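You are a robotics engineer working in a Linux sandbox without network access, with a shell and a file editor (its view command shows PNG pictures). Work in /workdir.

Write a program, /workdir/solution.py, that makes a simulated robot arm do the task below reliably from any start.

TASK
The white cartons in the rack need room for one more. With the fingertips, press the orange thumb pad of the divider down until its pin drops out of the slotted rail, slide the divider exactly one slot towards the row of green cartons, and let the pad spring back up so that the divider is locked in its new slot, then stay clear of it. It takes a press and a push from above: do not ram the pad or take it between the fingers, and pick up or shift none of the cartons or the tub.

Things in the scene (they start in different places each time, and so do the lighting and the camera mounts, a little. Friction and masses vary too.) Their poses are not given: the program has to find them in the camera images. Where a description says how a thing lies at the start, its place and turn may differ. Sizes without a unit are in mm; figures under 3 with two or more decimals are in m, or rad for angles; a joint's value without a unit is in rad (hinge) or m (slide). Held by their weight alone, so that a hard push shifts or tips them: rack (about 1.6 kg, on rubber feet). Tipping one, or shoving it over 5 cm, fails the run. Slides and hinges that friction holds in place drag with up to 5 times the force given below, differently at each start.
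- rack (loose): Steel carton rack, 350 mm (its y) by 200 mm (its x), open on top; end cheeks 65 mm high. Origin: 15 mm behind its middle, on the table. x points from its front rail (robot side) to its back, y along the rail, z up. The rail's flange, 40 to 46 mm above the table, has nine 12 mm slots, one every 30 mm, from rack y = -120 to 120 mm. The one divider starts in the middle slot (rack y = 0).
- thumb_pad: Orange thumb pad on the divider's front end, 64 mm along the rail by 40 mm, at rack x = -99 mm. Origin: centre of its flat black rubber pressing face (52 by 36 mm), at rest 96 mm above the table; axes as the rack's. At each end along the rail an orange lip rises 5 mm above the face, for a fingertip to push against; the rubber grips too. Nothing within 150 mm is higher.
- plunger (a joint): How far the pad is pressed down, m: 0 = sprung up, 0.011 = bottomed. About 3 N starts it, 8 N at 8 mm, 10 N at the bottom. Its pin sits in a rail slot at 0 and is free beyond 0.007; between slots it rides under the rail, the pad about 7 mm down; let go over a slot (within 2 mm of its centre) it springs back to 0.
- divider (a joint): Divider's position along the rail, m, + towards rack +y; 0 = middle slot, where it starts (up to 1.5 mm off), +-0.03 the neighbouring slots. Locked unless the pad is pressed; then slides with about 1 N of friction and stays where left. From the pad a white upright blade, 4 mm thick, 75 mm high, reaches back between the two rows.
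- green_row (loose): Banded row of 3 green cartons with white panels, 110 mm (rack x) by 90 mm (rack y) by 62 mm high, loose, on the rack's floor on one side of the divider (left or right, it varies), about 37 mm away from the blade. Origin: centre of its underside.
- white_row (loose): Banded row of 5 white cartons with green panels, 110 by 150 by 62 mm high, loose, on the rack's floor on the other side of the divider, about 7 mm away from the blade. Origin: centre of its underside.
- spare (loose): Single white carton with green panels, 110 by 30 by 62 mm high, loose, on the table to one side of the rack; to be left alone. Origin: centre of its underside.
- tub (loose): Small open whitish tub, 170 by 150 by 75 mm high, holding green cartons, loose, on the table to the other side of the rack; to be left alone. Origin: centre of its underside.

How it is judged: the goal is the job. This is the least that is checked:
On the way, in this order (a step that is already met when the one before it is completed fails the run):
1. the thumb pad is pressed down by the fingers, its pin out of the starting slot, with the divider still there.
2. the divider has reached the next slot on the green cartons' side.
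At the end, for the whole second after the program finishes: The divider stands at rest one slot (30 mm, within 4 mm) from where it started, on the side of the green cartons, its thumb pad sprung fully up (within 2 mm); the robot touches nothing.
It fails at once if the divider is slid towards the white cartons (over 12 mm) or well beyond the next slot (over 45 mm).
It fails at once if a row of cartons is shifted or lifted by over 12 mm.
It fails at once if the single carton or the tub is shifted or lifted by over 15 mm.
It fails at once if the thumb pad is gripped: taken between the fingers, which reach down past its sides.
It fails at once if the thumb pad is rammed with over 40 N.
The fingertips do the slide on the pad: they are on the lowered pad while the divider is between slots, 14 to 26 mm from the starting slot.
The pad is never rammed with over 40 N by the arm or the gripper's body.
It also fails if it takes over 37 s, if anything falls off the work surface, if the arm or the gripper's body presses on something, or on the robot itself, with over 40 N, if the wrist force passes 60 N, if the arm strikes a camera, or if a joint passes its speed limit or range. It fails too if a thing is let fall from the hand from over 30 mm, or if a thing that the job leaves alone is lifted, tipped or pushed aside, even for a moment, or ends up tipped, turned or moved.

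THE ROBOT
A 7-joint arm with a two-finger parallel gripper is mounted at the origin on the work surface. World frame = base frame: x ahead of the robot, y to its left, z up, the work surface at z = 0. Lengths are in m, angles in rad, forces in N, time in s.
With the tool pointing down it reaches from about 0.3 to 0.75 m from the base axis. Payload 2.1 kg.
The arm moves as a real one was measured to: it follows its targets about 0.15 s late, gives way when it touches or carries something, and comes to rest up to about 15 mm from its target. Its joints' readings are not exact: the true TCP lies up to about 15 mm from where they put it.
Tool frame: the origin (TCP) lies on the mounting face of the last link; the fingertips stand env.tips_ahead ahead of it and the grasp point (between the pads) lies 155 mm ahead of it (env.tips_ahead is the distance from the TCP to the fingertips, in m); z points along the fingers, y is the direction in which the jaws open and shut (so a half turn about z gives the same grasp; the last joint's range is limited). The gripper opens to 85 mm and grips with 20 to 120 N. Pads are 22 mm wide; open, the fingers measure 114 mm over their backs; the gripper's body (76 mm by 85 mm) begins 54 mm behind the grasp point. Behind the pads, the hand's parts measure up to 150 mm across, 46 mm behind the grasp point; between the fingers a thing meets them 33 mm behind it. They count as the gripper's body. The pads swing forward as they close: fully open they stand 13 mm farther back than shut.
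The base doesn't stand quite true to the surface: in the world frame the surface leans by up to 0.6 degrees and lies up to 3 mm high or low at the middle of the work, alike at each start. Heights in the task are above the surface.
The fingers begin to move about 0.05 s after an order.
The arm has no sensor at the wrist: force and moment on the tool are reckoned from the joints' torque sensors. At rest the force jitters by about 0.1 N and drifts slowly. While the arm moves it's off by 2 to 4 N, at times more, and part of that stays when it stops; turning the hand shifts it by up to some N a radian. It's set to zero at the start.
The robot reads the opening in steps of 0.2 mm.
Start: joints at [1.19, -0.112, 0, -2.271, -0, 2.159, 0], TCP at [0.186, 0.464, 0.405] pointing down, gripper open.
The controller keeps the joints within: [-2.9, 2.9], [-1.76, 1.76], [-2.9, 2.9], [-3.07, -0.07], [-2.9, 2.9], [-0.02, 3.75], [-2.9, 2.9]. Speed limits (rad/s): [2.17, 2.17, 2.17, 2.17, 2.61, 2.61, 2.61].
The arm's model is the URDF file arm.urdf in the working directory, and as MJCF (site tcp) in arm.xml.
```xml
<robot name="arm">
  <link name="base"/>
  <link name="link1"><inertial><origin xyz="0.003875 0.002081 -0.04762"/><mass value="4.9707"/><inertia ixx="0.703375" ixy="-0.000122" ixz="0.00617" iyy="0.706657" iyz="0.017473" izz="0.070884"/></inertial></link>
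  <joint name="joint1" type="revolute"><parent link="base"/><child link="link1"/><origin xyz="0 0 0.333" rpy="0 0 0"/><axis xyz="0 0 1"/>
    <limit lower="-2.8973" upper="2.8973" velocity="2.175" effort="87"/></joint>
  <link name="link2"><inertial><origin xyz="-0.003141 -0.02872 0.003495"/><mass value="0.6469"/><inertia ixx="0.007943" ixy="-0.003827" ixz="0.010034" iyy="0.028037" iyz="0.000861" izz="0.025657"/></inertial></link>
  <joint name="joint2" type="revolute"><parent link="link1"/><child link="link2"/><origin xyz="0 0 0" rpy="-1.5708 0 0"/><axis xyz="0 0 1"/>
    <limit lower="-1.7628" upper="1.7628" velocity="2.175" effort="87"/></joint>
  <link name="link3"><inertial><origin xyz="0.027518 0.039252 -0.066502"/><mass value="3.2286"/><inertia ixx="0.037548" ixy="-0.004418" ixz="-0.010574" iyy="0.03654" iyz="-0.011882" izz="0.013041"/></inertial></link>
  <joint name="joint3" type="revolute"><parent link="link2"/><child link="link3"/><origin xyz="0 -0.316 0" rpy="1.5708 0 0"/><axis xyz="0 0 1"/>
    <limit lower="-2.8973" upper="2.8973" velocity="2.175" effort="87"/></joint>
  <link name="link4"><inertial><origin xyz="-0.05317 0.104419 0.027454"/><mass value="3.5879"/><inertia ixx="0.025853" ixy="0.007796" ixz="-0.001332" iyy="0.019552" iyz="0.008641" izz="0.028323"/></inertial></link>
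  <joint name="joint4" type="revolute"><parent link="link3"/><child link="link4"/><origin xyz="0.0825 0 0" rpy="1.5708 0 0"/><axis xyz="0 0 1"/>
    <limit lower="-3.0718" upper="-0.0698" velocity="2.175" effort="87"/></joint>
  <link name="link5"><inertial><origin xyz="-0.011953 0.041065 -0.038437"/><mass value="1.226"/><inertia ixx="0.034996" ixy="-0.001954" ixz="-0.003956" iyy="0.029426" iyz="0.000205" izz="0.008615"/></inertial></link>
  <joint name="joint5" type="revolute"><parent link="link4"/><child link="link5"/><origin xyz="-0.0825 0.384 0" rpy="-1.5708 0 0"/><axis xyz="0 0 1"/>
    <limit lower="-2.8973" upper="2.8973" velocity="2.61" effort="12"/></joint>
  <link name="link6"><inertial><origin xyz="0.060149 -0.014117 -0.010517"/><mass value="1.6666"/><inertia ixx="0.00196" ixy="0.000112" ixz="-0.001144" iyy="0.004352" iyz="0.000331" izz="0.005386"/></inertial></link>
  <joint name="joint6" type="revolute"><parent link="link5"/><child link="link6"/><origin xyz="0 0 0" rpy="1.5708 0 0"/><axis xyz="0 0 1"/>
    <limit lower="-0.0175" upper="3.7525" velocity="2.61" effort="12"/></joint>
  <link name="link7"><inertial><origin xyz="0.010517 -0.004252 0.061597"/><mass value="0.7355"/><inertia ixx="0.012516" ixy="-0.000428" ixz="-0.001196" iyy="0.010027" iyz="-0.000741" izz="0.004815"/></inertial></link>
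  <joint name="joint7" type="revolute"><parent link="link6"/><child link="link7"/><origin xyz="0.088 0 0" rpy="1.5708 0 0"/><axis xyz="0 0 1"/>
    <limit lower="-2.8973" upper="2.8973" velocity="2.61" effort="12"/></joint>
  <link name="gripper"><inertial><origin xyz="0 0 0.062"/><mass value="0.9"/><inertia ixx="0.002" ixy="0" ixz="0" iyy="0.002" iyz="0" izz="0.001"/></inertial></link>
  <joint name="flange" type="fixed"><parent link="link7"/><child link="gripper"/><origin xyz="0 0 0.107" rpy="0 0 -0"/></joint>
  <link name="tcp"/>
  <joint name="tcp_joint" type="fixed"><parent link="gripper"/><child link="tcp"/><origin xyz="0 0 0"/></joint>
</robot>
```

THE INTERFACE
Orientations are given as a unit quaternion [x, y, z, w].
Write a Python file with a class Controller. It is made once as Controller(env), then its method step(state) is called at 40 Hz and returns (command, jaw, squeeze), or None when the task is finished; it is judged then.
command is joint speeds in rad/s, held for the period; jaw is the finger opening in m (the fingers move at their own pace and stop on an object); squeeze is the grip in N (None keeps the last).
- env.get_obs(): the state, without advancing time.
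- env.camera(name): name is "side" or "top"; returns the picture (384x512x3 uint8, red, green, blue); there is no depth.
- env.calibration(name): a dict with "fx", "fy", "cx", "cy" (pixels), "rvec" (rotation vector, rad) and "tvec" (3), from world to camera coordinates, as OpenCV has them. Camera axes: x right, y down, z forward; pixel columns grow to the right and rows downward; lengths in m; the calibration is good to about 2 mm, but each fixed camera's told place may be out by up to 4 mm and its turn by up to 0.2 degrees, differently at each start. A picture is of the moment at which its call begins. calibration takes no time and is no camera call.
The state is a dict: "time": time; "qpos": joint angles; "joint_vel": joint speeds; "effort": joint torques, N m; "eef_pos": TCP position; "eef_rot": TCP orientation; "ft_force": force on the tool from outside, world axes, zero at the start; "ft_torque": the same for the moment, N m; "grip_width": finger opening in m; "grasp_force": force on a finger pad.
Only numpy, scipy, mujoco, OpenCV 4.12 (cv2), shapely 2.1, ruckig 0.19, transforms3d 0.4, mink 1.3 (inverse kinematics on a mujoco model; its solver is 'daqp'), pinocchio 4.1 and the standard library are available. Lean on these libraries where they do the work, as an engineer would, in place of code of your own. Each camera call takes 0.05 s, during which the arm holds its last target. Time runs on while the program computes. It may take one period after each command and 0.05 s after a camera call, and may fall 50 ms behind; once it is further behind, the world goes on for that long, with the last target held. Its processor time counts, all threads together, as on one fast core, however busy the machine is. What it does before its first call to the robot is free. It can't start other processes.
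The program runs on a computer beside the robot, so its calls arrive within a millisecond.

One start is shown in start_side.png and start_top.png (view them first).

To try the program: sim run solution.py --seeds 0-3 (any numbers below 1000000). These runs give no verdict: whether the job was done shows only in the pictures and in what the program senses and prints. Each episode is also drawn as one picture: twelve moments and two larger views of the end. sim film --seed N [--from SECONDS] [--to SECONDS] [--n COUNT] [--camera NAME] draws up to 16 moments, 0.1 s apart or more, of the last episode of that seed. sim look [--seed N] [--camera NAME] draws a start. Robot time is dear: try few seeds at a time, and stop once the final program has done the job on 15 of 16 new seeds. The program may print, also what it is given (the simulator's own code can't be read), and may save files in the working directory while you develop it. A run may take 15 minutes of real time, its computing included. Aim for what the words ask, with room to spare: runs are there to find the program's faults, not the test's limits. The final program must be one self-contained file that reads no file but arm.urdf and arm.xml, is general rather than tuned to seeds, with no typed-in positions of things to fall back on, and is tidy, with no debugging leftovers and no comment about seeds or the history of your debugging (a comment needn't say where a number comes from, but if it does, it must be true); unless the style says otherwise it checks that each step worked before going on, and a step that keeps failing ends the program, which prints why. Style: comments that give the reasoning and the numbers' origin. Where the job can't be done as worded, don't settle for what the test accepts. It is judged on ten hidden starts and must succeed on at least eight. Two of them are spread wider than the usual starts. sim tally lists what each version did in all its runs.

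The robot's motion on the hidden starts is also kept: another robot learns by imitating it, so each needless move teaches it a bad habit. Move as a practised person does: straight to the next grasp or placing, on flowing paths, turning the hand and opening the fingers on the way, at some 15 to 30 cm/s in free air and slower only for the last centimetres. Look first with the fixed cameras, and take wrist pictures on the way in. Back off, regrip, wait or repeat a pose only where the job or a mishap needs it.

View /workdir/start_side.png

View /workdir/start_top.png

```bash
cd /workdir; ls -la; cat arm.xml; sim --help; sim run --help; sim look --help; sim film --help; nproc
```

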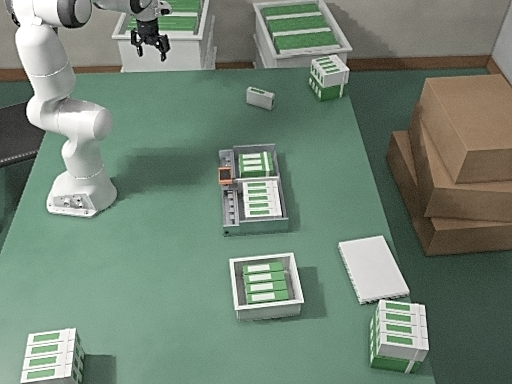

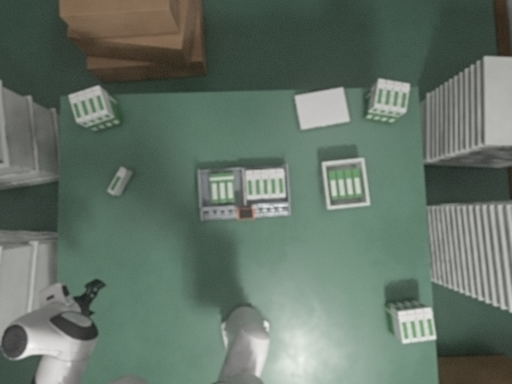

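```text
total 552
drwxr-xr-x  3 agent agent   4096 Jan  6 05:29 .
drwxr-xr-x 23 root  root    4096 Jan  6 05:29 ..
-rw-r--r--  1 agent agent   3558 Jan  1  1970 arm.urdf
-rw-r--r--  1 agent agent   2530 Jan  1  1970 arm.xml
drwxr-xr-x  2 agent agent   4096 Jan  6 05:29 pics
-rw-r--r--  1 agent agent 304703 Jan  1  1970 start_side.png
-rw-r--r--  1 agent agent 236809 Jan  1  1970 start_top.png
<mujoco model="arm">
  <compiler angle="radian" eulerseq="XYZ"/>
  <worldbody>
    <body name="link1" pos="0 0 0.333" euler="0 0 0">
      <joint name="joint1" axis="0 0 1" range="-2.8973 2.8973" armature="0.135"/>
      <inertial pos="0.003875 0.002081 -0.04762" mass="4.9707" fullinertia="0.703375 0.706657 0.070884 -0.000122 0.00617 0.017473"/>
      <body name="link2" pos="0 0 0" euler="-1.5708 0 0">
        <joint name="joint2" axis="0 0 1" range="-1.7628 1.7628" armature="0.271"/>
        <inertial pos="-0.003141 -0.02872 0.003495" mass="0.6469" fullinertia="0.007943 0.028037 0.025657 -0.003827 0.010034 0.000861"/>
        <body name="link3" pos="0 -0.316 0" euler="1.5708 0 0">
          <joint name="joint3" axis="0 0 1" range="-2.8973 2.8973" armature="0.0984"/>
          <inertial pos="0.027518 0.039252 -0.066502" mass="3.2286" fullinertia="0.037548 0.03654 0.013041 -0.004418 -0.010574 -0.011882"/>
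          <body name="link4" pos="0.0825 0 0" euler="1.5708 0 0">
            <joint name="joint4" axis="0 0 1" range="-3.0718 -0.0698" armature="0.0771"/>
            <inertial pos="-0.05317 0.104419 0.027454" mass="3.5879" fullinertia="0.025853 0.019552 0.028323 0.007796 -0.001332 0.008641"/>
            <body name="link5" pos="-0.0825 0.384 0" euler="-1.5708 0 0">
              <joint name="joint5" axis="0 0 1" range="-2.8973 2.8973" armature="0.0378"/>
              <inertial pos="-0.011953 0.041065 -0.038437" mass="1.226" fullinertia="0.034996 0.029426 0.008615 -0.001954 -0.003956 0.000205"/>
              <body name="link6" pos="0 0 0" euler="1.5708 0 0">
                <joint name="joint6" axis="0 0 1" range="-0.0175 3.7525" armature="0.0402"/>
                <inertial pos="0.060149 -0.014117 -0.010517" mass="1.6666" fullinertia="0.00196 0.004352 0.005386 0.000112 -0.001144 0.000331"/>
                <body name="link7" pos="0.088 0 0" euler="1.5708 0 0">
                  <joint name="joint7" axis="0 0 1" range="-2.8973 2.8973" armature="0.0228"/>
                  <inertial pos="0.010517 -0.004252 0.061597" mass="0.7355" fullinertia="0.012516 0.010027 0.004815 -0.000428 -0.001196 -0.000741"/>
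                  <body name="gripper" pos="0 0 0.107" euler="0 0 -0">
                    <inertial pos="0 0 0.062" mass="0.9" diaginertia="0.002 0.002 0.001"/>
                    <site name="tcp" pos="0 0 0"/>
                  </body>
                </body>
              </body>
            </body>
          </body>
        </body>
      </body>
    </body>
  </worldbody>
</mujoco>usage: sim [-h] {run,look,film,tally} ...

positional arguments:
  {run,look,film,tally}

options:
  -h, --help            show this help message and exit
usage: sim run [-h] [--seeds SEEDS] [--film] program

positional arguments:
  program

options:
  -h, --help     show this help message and exit
  --seeds SEEDS
  --film
usage: sim look [-h] [--seed SEED] [--camera CAMERA]

options:
  -h, --help       show this help message and exit
  --seed SEED
  --camera CAMERA
usage: sim film [-h] [--seed SEED] [--from START] [--to STOP] [--n N]
                [--camera CAMERA]

options:
  -h, --help       show this help message and exit
  --seed SEED
  --from START
  --to STOP
  --n N
  --camera CAMERA
4
```

```bash
cd /workdir; mkdir -p dev data; cat > dev/grab.py <<'E'
import numpy as np, pickle, os, time, glob
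class Controller:
    def __init__(s, env):
        s.env=env
        d={'cal':{n:env.calibration(n) for n in('side','top')},'img':{n:[env.camera(n) for _ in range(2)] for n in('side','top')},'obs':env.get_obs(),'tips':env.tips_ahead}
        key=abs(hash(tuple(np.round(d['cal']['side']['tvec'],6))))%100000
        pickle.dump(d,open('data/g_%05d.pkl'%key,'wb'))
        print('KEY',key,d['tips'],d['cal'], d['obs'], [a for a in dir(env) if not a.startswith('_')])
    def step(s,st): return None
E
sim run dev/grab.py --seeds 0-1; ls data pics; sim look --seed 2; ls pics
```

```text
seed 0: ran (1.5 s)
  peaks (forces smoothed over 0.04 s; joint_speed as a share of its limit): {'wrist_N': 0.05, 'joint_speed': 0.0}
  printed:
    KEY 99759 0.1734 {'side': {'fx': 507.8752859383404, 'fy': 507.8752859383404, 'cx': 252.26549704661676, 'cy': 179.2762718859892, 'rvec': array([ 2.35462847, -0.03977847,  0.0303808 ]), 'tvec': array([-0.52845177,  0.02436368,  1.68056671])}, 'top': {'fx': 304.58386874142377, 'fy': 304.58386874142377, 'cx': 251.06205991424198, 'cy': 188.6763377036027, 'rvec': array([ 2.17323076, -2.18657612,  0.078505  ]), 'tvec': array([-0.06127387,  0.52910419,  1.18169992])}} {'time': 0.2, 'qpos': array([ 1.18998887e+00, -1.10003829e-01, -1.47754495e-05, -2.27061430e+00,
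           -2.04464911e-06,  2.15926271e+00, -5.77050097e-07]), 'joint_vel': array([ 1.91090779e-04,  3.89572887e-04, -6.65963572e-04,  8.39055198e-05,
            7.78638213e-04, -2.46552600e-04, -5.00074924e-05]), 'effort': array([ 1.14894343e-02, -2.67244681e+01, -1.10089258e-01,  2.25371135e+01,
            5.77065805e-01,  2.47597282e+00, -6.11041188e-02]), 'eef_pos': array([0.18590673, 0.46434103, 0.40400632]), 'eef_rot': array([ 8.28155066e-01,  5.60498646e-01, -5.58055584e-04,  3.77740329e-04]), 'ft_force': array([-0.1117077 , -0.03976166, -0.10411837]), 'ft_torque': array([0.0030959 , 0.00718419, 0.00668968]), 'grasp_force': 0.0, 'grip_width': 0.085462} ['MotionError', 'calibration', 'camera', 'get_obs', 'tips_ahead']
seed 1: ran (1.5 s)
  peaks (forces smoothed over 0.04 s; joint_speed as a share of its limit): {'wrist_N': 0.05, 'joint_speed': 0.0}
  printed:
    KEY 16045 0.1734 {'side': {'fx': 507.8752859383404, 'fy': 507.8752859383404, 'cx': 252.26549704661676, 'cy': 179.2762718859892, 'rvec': array([ 2.36157206, -0.08314127,  0.01112318]), 'tvec': array([-0.52426927,  0.05023006,  1.68131913])}, 'top': {'fx': 304.58386874142377, 'fy': 304.58386874142377, 'cx': 251.06205991424198, 'cy': 188.6763377036027, 'rvec': array([ 2.15112609, -2.19581186,  0.08574674]), 'tvec': array([-0.04134149,  0.52801025,  1.20048587])}} {'time': 0.2, 'qpos': array([ 1.18996803e+00, -1.10006941e-01,  2.48807180e-06, -2.27063926e+00,
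            1.18130912e-05,  2.15926292e+00,  1.42625649e-05]), 'joint_vel': array([-0.00096035, -0.00033736, -0.00027077, -0.00014332,  0.00011801,
            0.00032115, -0.00054447]), 'effort': array([ 9.16251377e-03, -2.67201237e+01, -1.06303597e-01,  2.25325888e+01,
            5.72584786e-01,  2.47694621e+00, -6.40163173e-02]), 'eef_pos': array([0.18590538, 0.46433458, 0.40399659]), 'eef_rot': array([ 8.28162407e-01,  5.60487787e-01, -5.69712252e-04,  3.79822328e-04]), 'ft_force': array([-0.0503963 , -0.03670284, -0.06380229]), 'ft_torque': array([ 0.00435673,  0.00067904, -0.00666369]), 'grasp_force': 0.0, 'grip_width': 0.085462} ['MotionError', 'calibration', 'camera', 'get_obs', 'tips_ahead']
2 run
data:
g_16045.pkl
g_99759.pkl

pics:
picture: /workdir/pics/look_1.png
look_1.png
```

```bash
cd /workdir; sed -i "s/print('KEY'.*/print('KEY',key)/" dev/grab.py; sim run dev/grab.py --seeds 2-15 | grep -E "KEY"|tr '\n' ' '; cat > dev/view.py <<'E'
import pickle,glob,cv2,numpy as np
fs=sorted(glob.glob('data/g_*.pkl'))
for n in ('side','top'):
    ims=[cv2.cvtColor(pickle.load(open(f,'rb'))['img'][n][0],cv2.COLOR_RGB2BGR) for f in fs]
    cv2.imwrite(f'pics/all_{n}.png',np.vstack([np.hstack(ims[i:i+4]) for i in range(0,16,4)]))
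E
python3 dev/view.py
```

View /workdir/pics/all_side.png

View /workdir/pics/all_top.png

```text
    KEY 31547     KEY 27356     KEY 83228     KEY 87109     KEY 26832     KEY 48280     KEY 30348     KEY 16326     KEY 52979     KEY 16687     KEY 10975     KEY 86700     KEY 98063     KEY 10099
```

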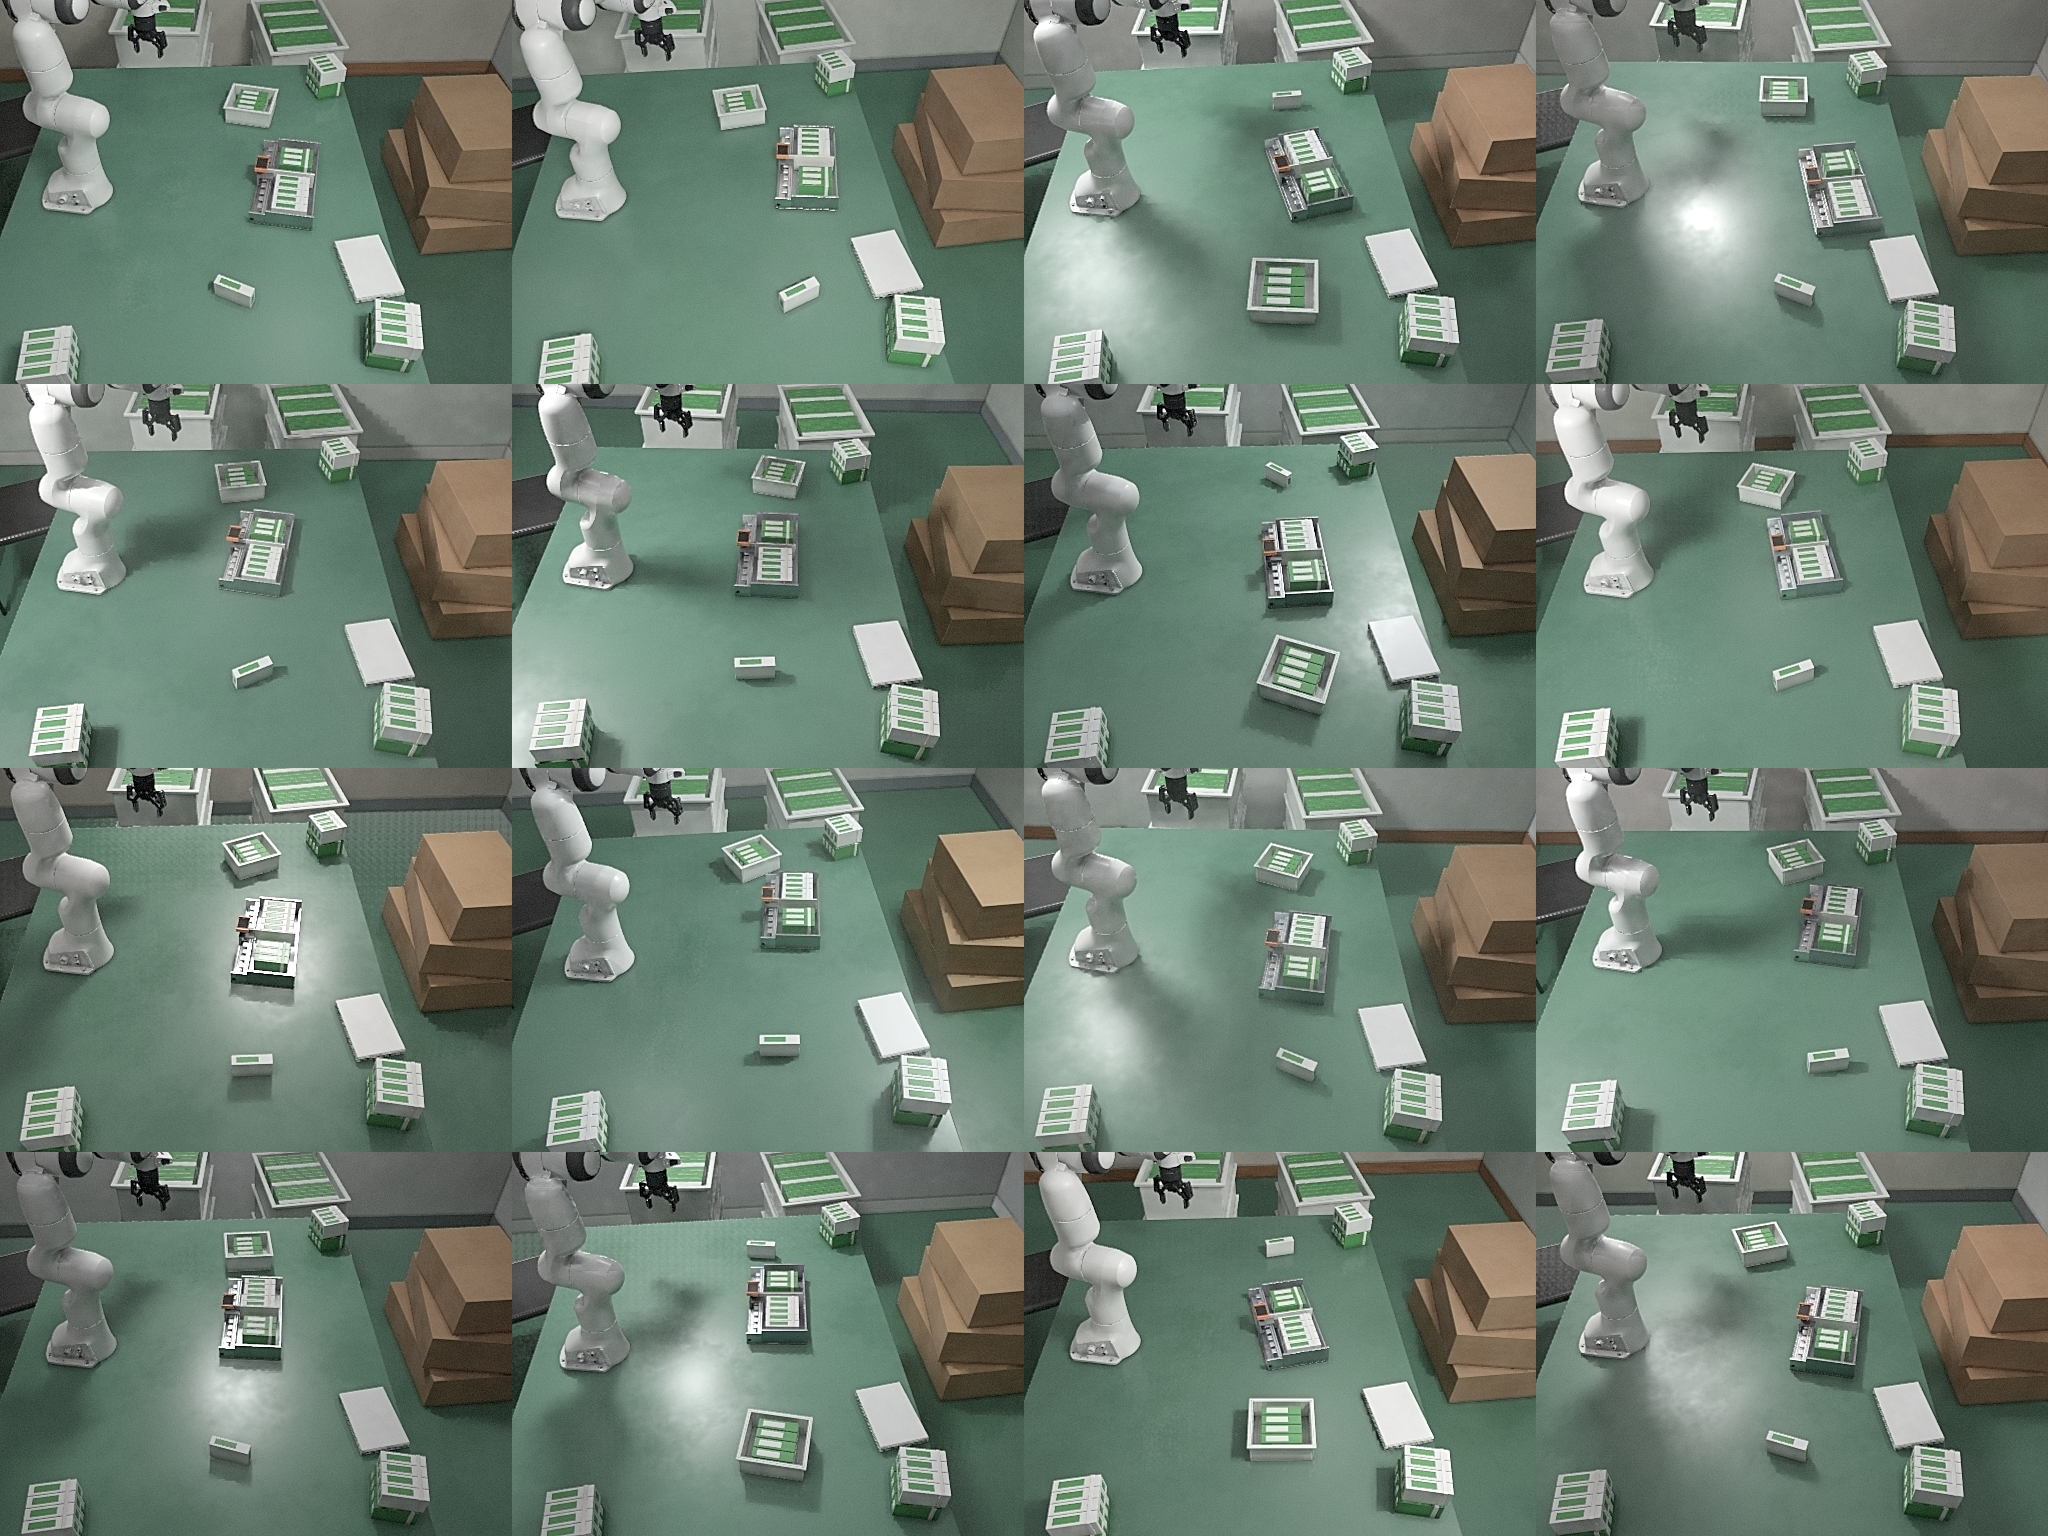

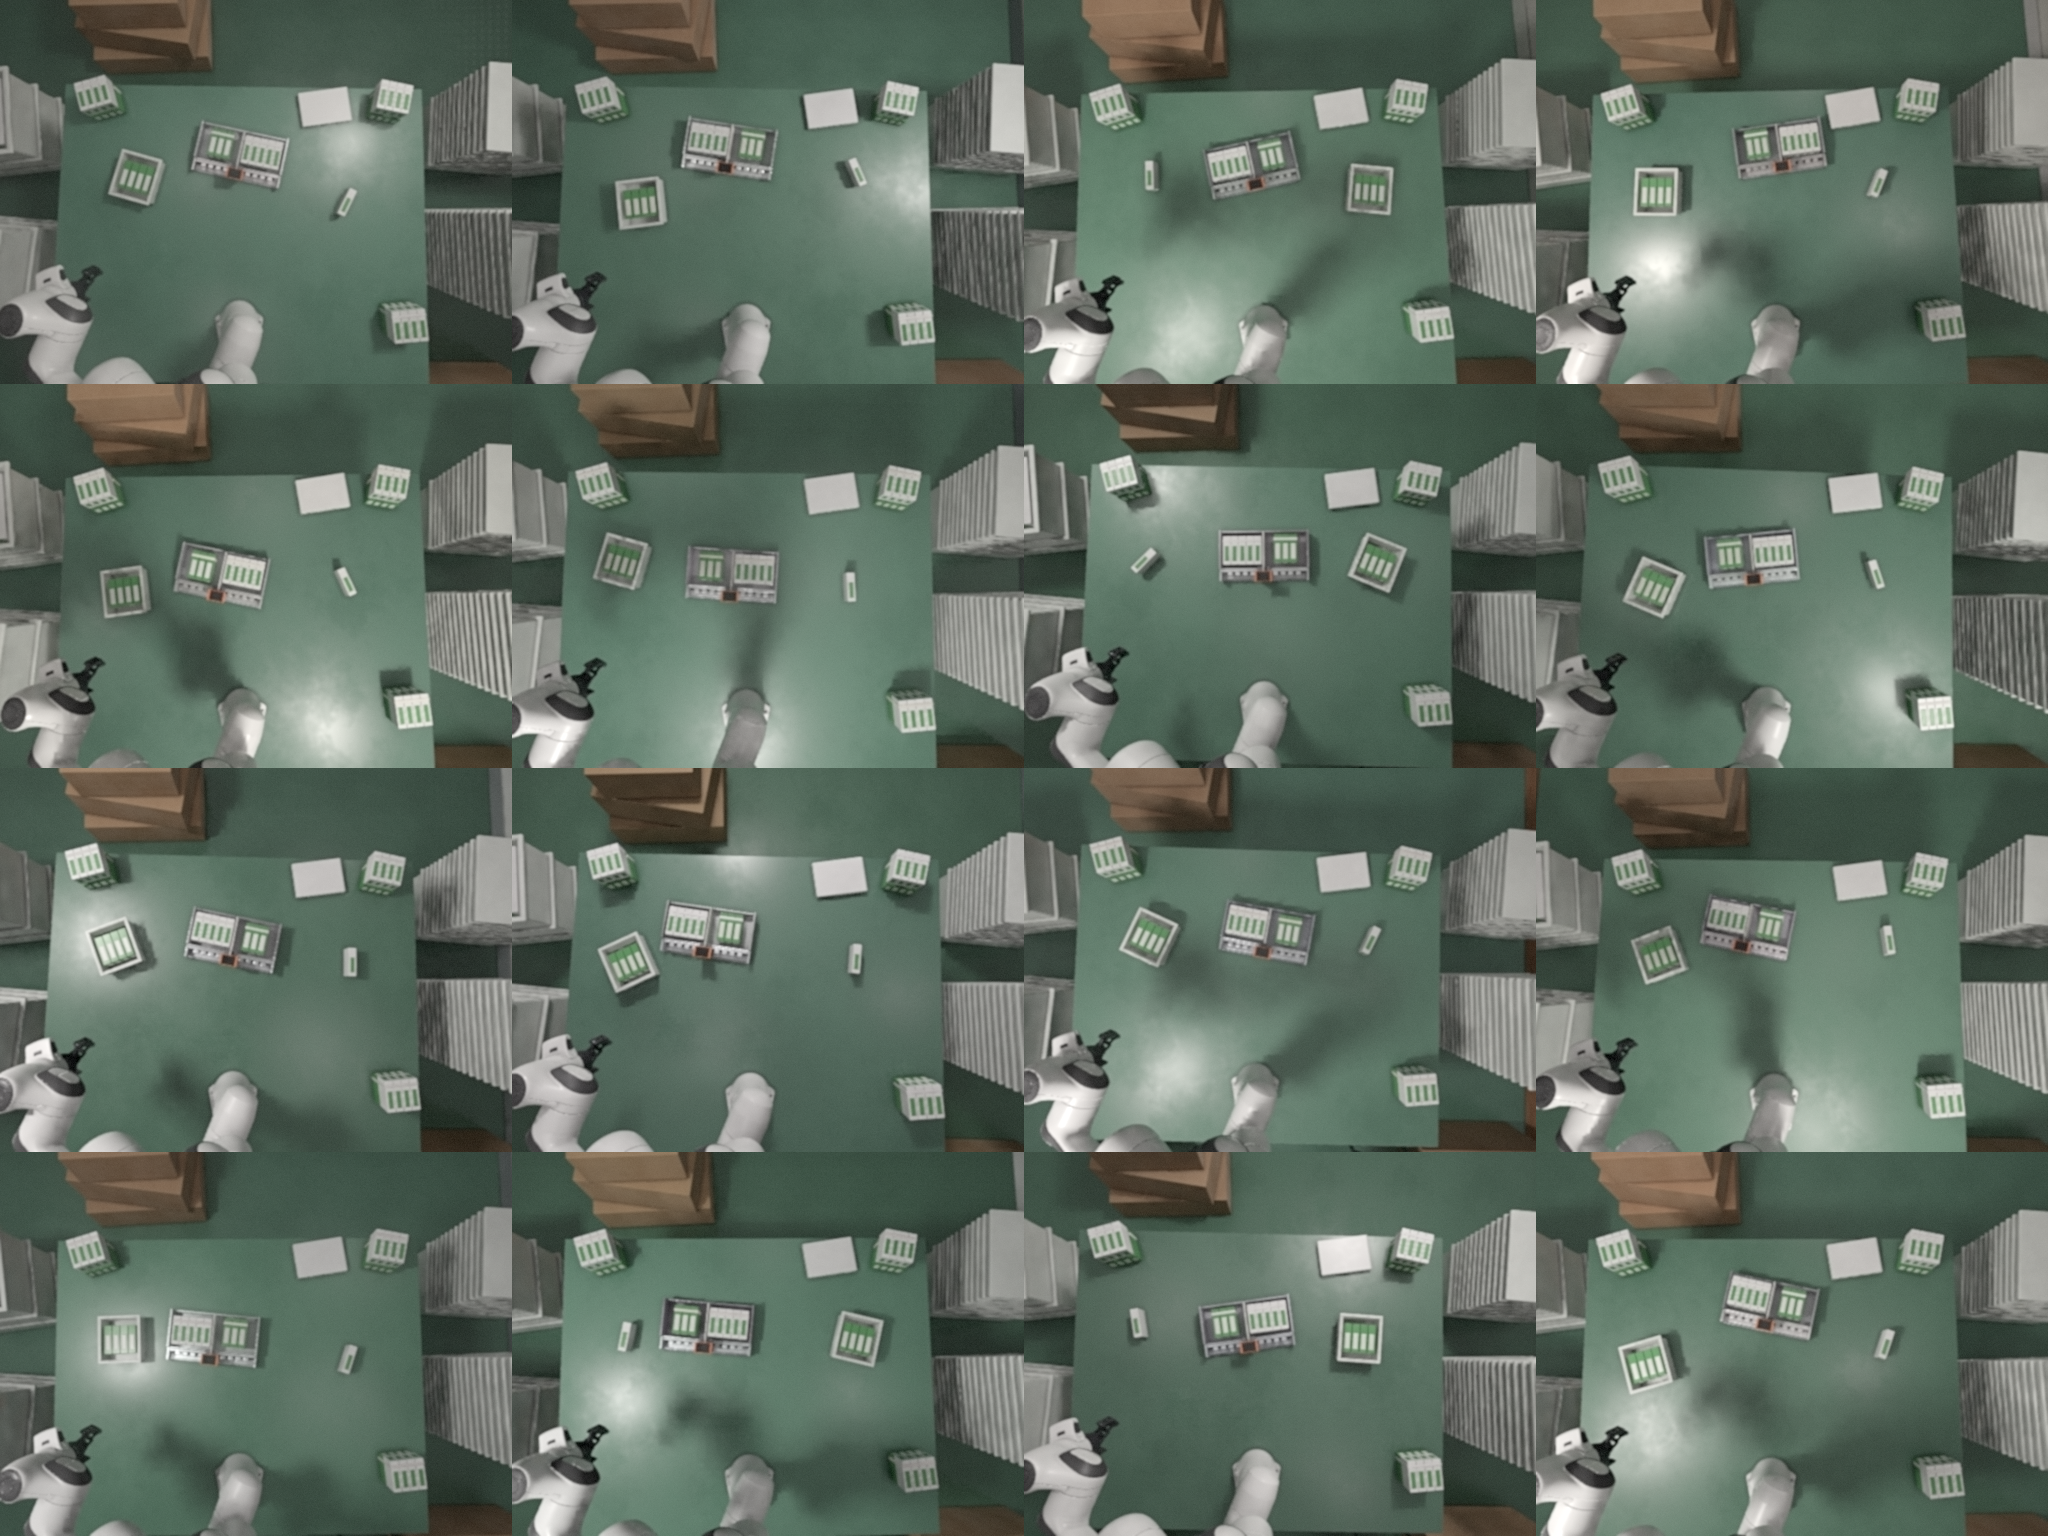

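```bash
cd /workdir; cat > dev/common.py <<'E'
import pickle,glob,cv2,numpy as np
def load(pat='data/g_*.pkl'): return [(f,pickle.load(open(f,'rb'))) for f in sorted(glob.glob(pat))]
def KRt(c): return np.array([[c['fx'],0,c['cx']],[0,c['fy'],c['cy']],[0,0,1]]),cv2.Rodrigues(np.array(c['rvec']))[0],np.array(c['tvec'])
def proj(c,P):
    K,R,t=KRt(c); p=(np.asarray(P)@R.T+t)@K.T; return p[...,:2]/p[...,2:]
def rect(c,img,z,x0,x1,y0,y1,res):
    xs=np.arange(x1,x0,-res); ys=np.arange(y1,y0,-res)
    X,Y=np.meshgrid(xs,ys,indexing='ij'); uv=proj(c,np.stack([X,Y,np.full_like(X,z)],-1)).astype('f4')
    return cv2.remap(img,uv[...,0],uv[...,1],cv2.INTER_CUBIC),xs,ys
def rough(d):
    out=[]
    for n in('top','side'):
        r,xs,ys=rect(d['cal'][n],d['img'][n][0],.096,.3,.75,-.3,.3,.002); r=r.astype('f4')
        out.append(cv2.blur(np.clip(r[...,0]-r[...,1],0,None),(30,20)))
    i,j=np.unravel_index(np.argmax(out[0]*out[1]),out[0].shape); return np.array([xs[i],ys[j],.096])
E
cat > dev/view2.py <<'E'
from common import *
D=load()
for n,w,h,s in(('side',60,65,4),('top',60,45,4)):
    T=[]
    for f,d in D:
        p=rough(d); u,v=proj(d['cal'][n],p+[.08,0,-.03]).astype(int)
        if n=='top':print(f,p, -KRt(d['cal']['side'])[1].T@d['cal']['side']['tvec'], -KRt(d['cal']['top'])[1].T@d['cal']['top']['tvec'])
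        T.append(cv2.resize(d['img'][n][0][v-h:v+h,u-w:u+w,::-1],None,fx=s,fy=s,interpolation=cv2.INTER_CUBIC))
    cv2.imwrite(f'pics/z_{n}.png',np.vstack([np.hstack(T[i:i+4]) for i in range(0,16,4)]))
E
python3 dev/view2.py
```

View /workdir/pics/z_side.png

View /workdir/pics/z_top.png

```text
data/g_10099.pkl [0.566 0.004 0.096] [ 0.46628158 -1.18127237  1.23892522] [ 0.42663201 -0.05555674  1.24499591]
data/g_10975.pkl [0.598 0.074 0.096] [ 0.4550496  -1.17412158  1.24009503] [ 0.44098602 -0.05330676  1.23429171]
data/g_16045.pkl [0.544 0.01  0.096] [ 0.47091513 -1.17709616  1.2234782 ] [ 0.42136117 -0.06037753  1.24116058]
data/g_16326.pkl [ 0.612 -0.05   0.096] [ 0.4848607  -1.17581103  1.23268825] [ 0.42941088 -0.06156382  1.24488321]
data/g_16687.pkl [0.438 0.084 0.096] [ 0.47735839 -1.1937165   1.24957327] [ 0.42834471 -0.06789805  1.25086331]
data/g_26832.pkl [0.444 0.052 0.096] [ 0.47238488 -1.19292916  1.22087518] [ 0.45835088 -0.07432265  1.23350007]
data/g_27356.pkl [ 0.494 -0.008  0.096] [ 0.45104028 -1.16959029  1.2090449 ] [ 0.44428586 -0.05942106  1.24564632]
data/g_30348.pkl [0.494 0.042 0.096] [ 0.48648418 -1.18904226  1.24646307] [ 0.45233759 -0.05026485  1.23552976]
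data/g_31547.pkl [0.51  0.012 0.096] [ 0.46656856 -1.17455363  1.24488684] [ 0.43102745 -0.04248885  1.24439659]
data/g_48280.pkl [0.53  0.178 0.096] [ 0.45343753 -1.19704257  1.22831537] [ 0.4187118  -0.06862664  1.22458987]
data/g_52979.pkl [ 0.516 -0.024  0.096] [ 0.48855944 -1.17467836  1.24704813] [ 0.45694695 -0.0683218   1.25108986]
data/g_83228.pkl [0.564 0.116 0.096] [ 0.48659582 -1.20365615  1.23782018] [ 0.42199396 -0.07322092  1.24533172]
data/g_86700.pkl [0.448 0.096 0.096] [ 0.45789035 -1.18526283  1.23781054] [ 0.45462344 -0.0633228   1.24623791]
data/g_87109.pkl [0.492 0.156 0.096] [ 0.45502717 -1.18024256  1.22774111] [ 0.43030276 -0.04781883  1.23262828]
data/g_98063.pkl [0.478 0.024 0.096] [ 0.4628999  -1.19490132  1.22687904] [ 0.45178194 -0.06188836  1.23768823]
data/g_99759.pkl [0.58  0.008 0.096] [ 0.47144857 -1.19152886  1.20919582] [ 0.43646425 -0.07002933  1.21848893]
```

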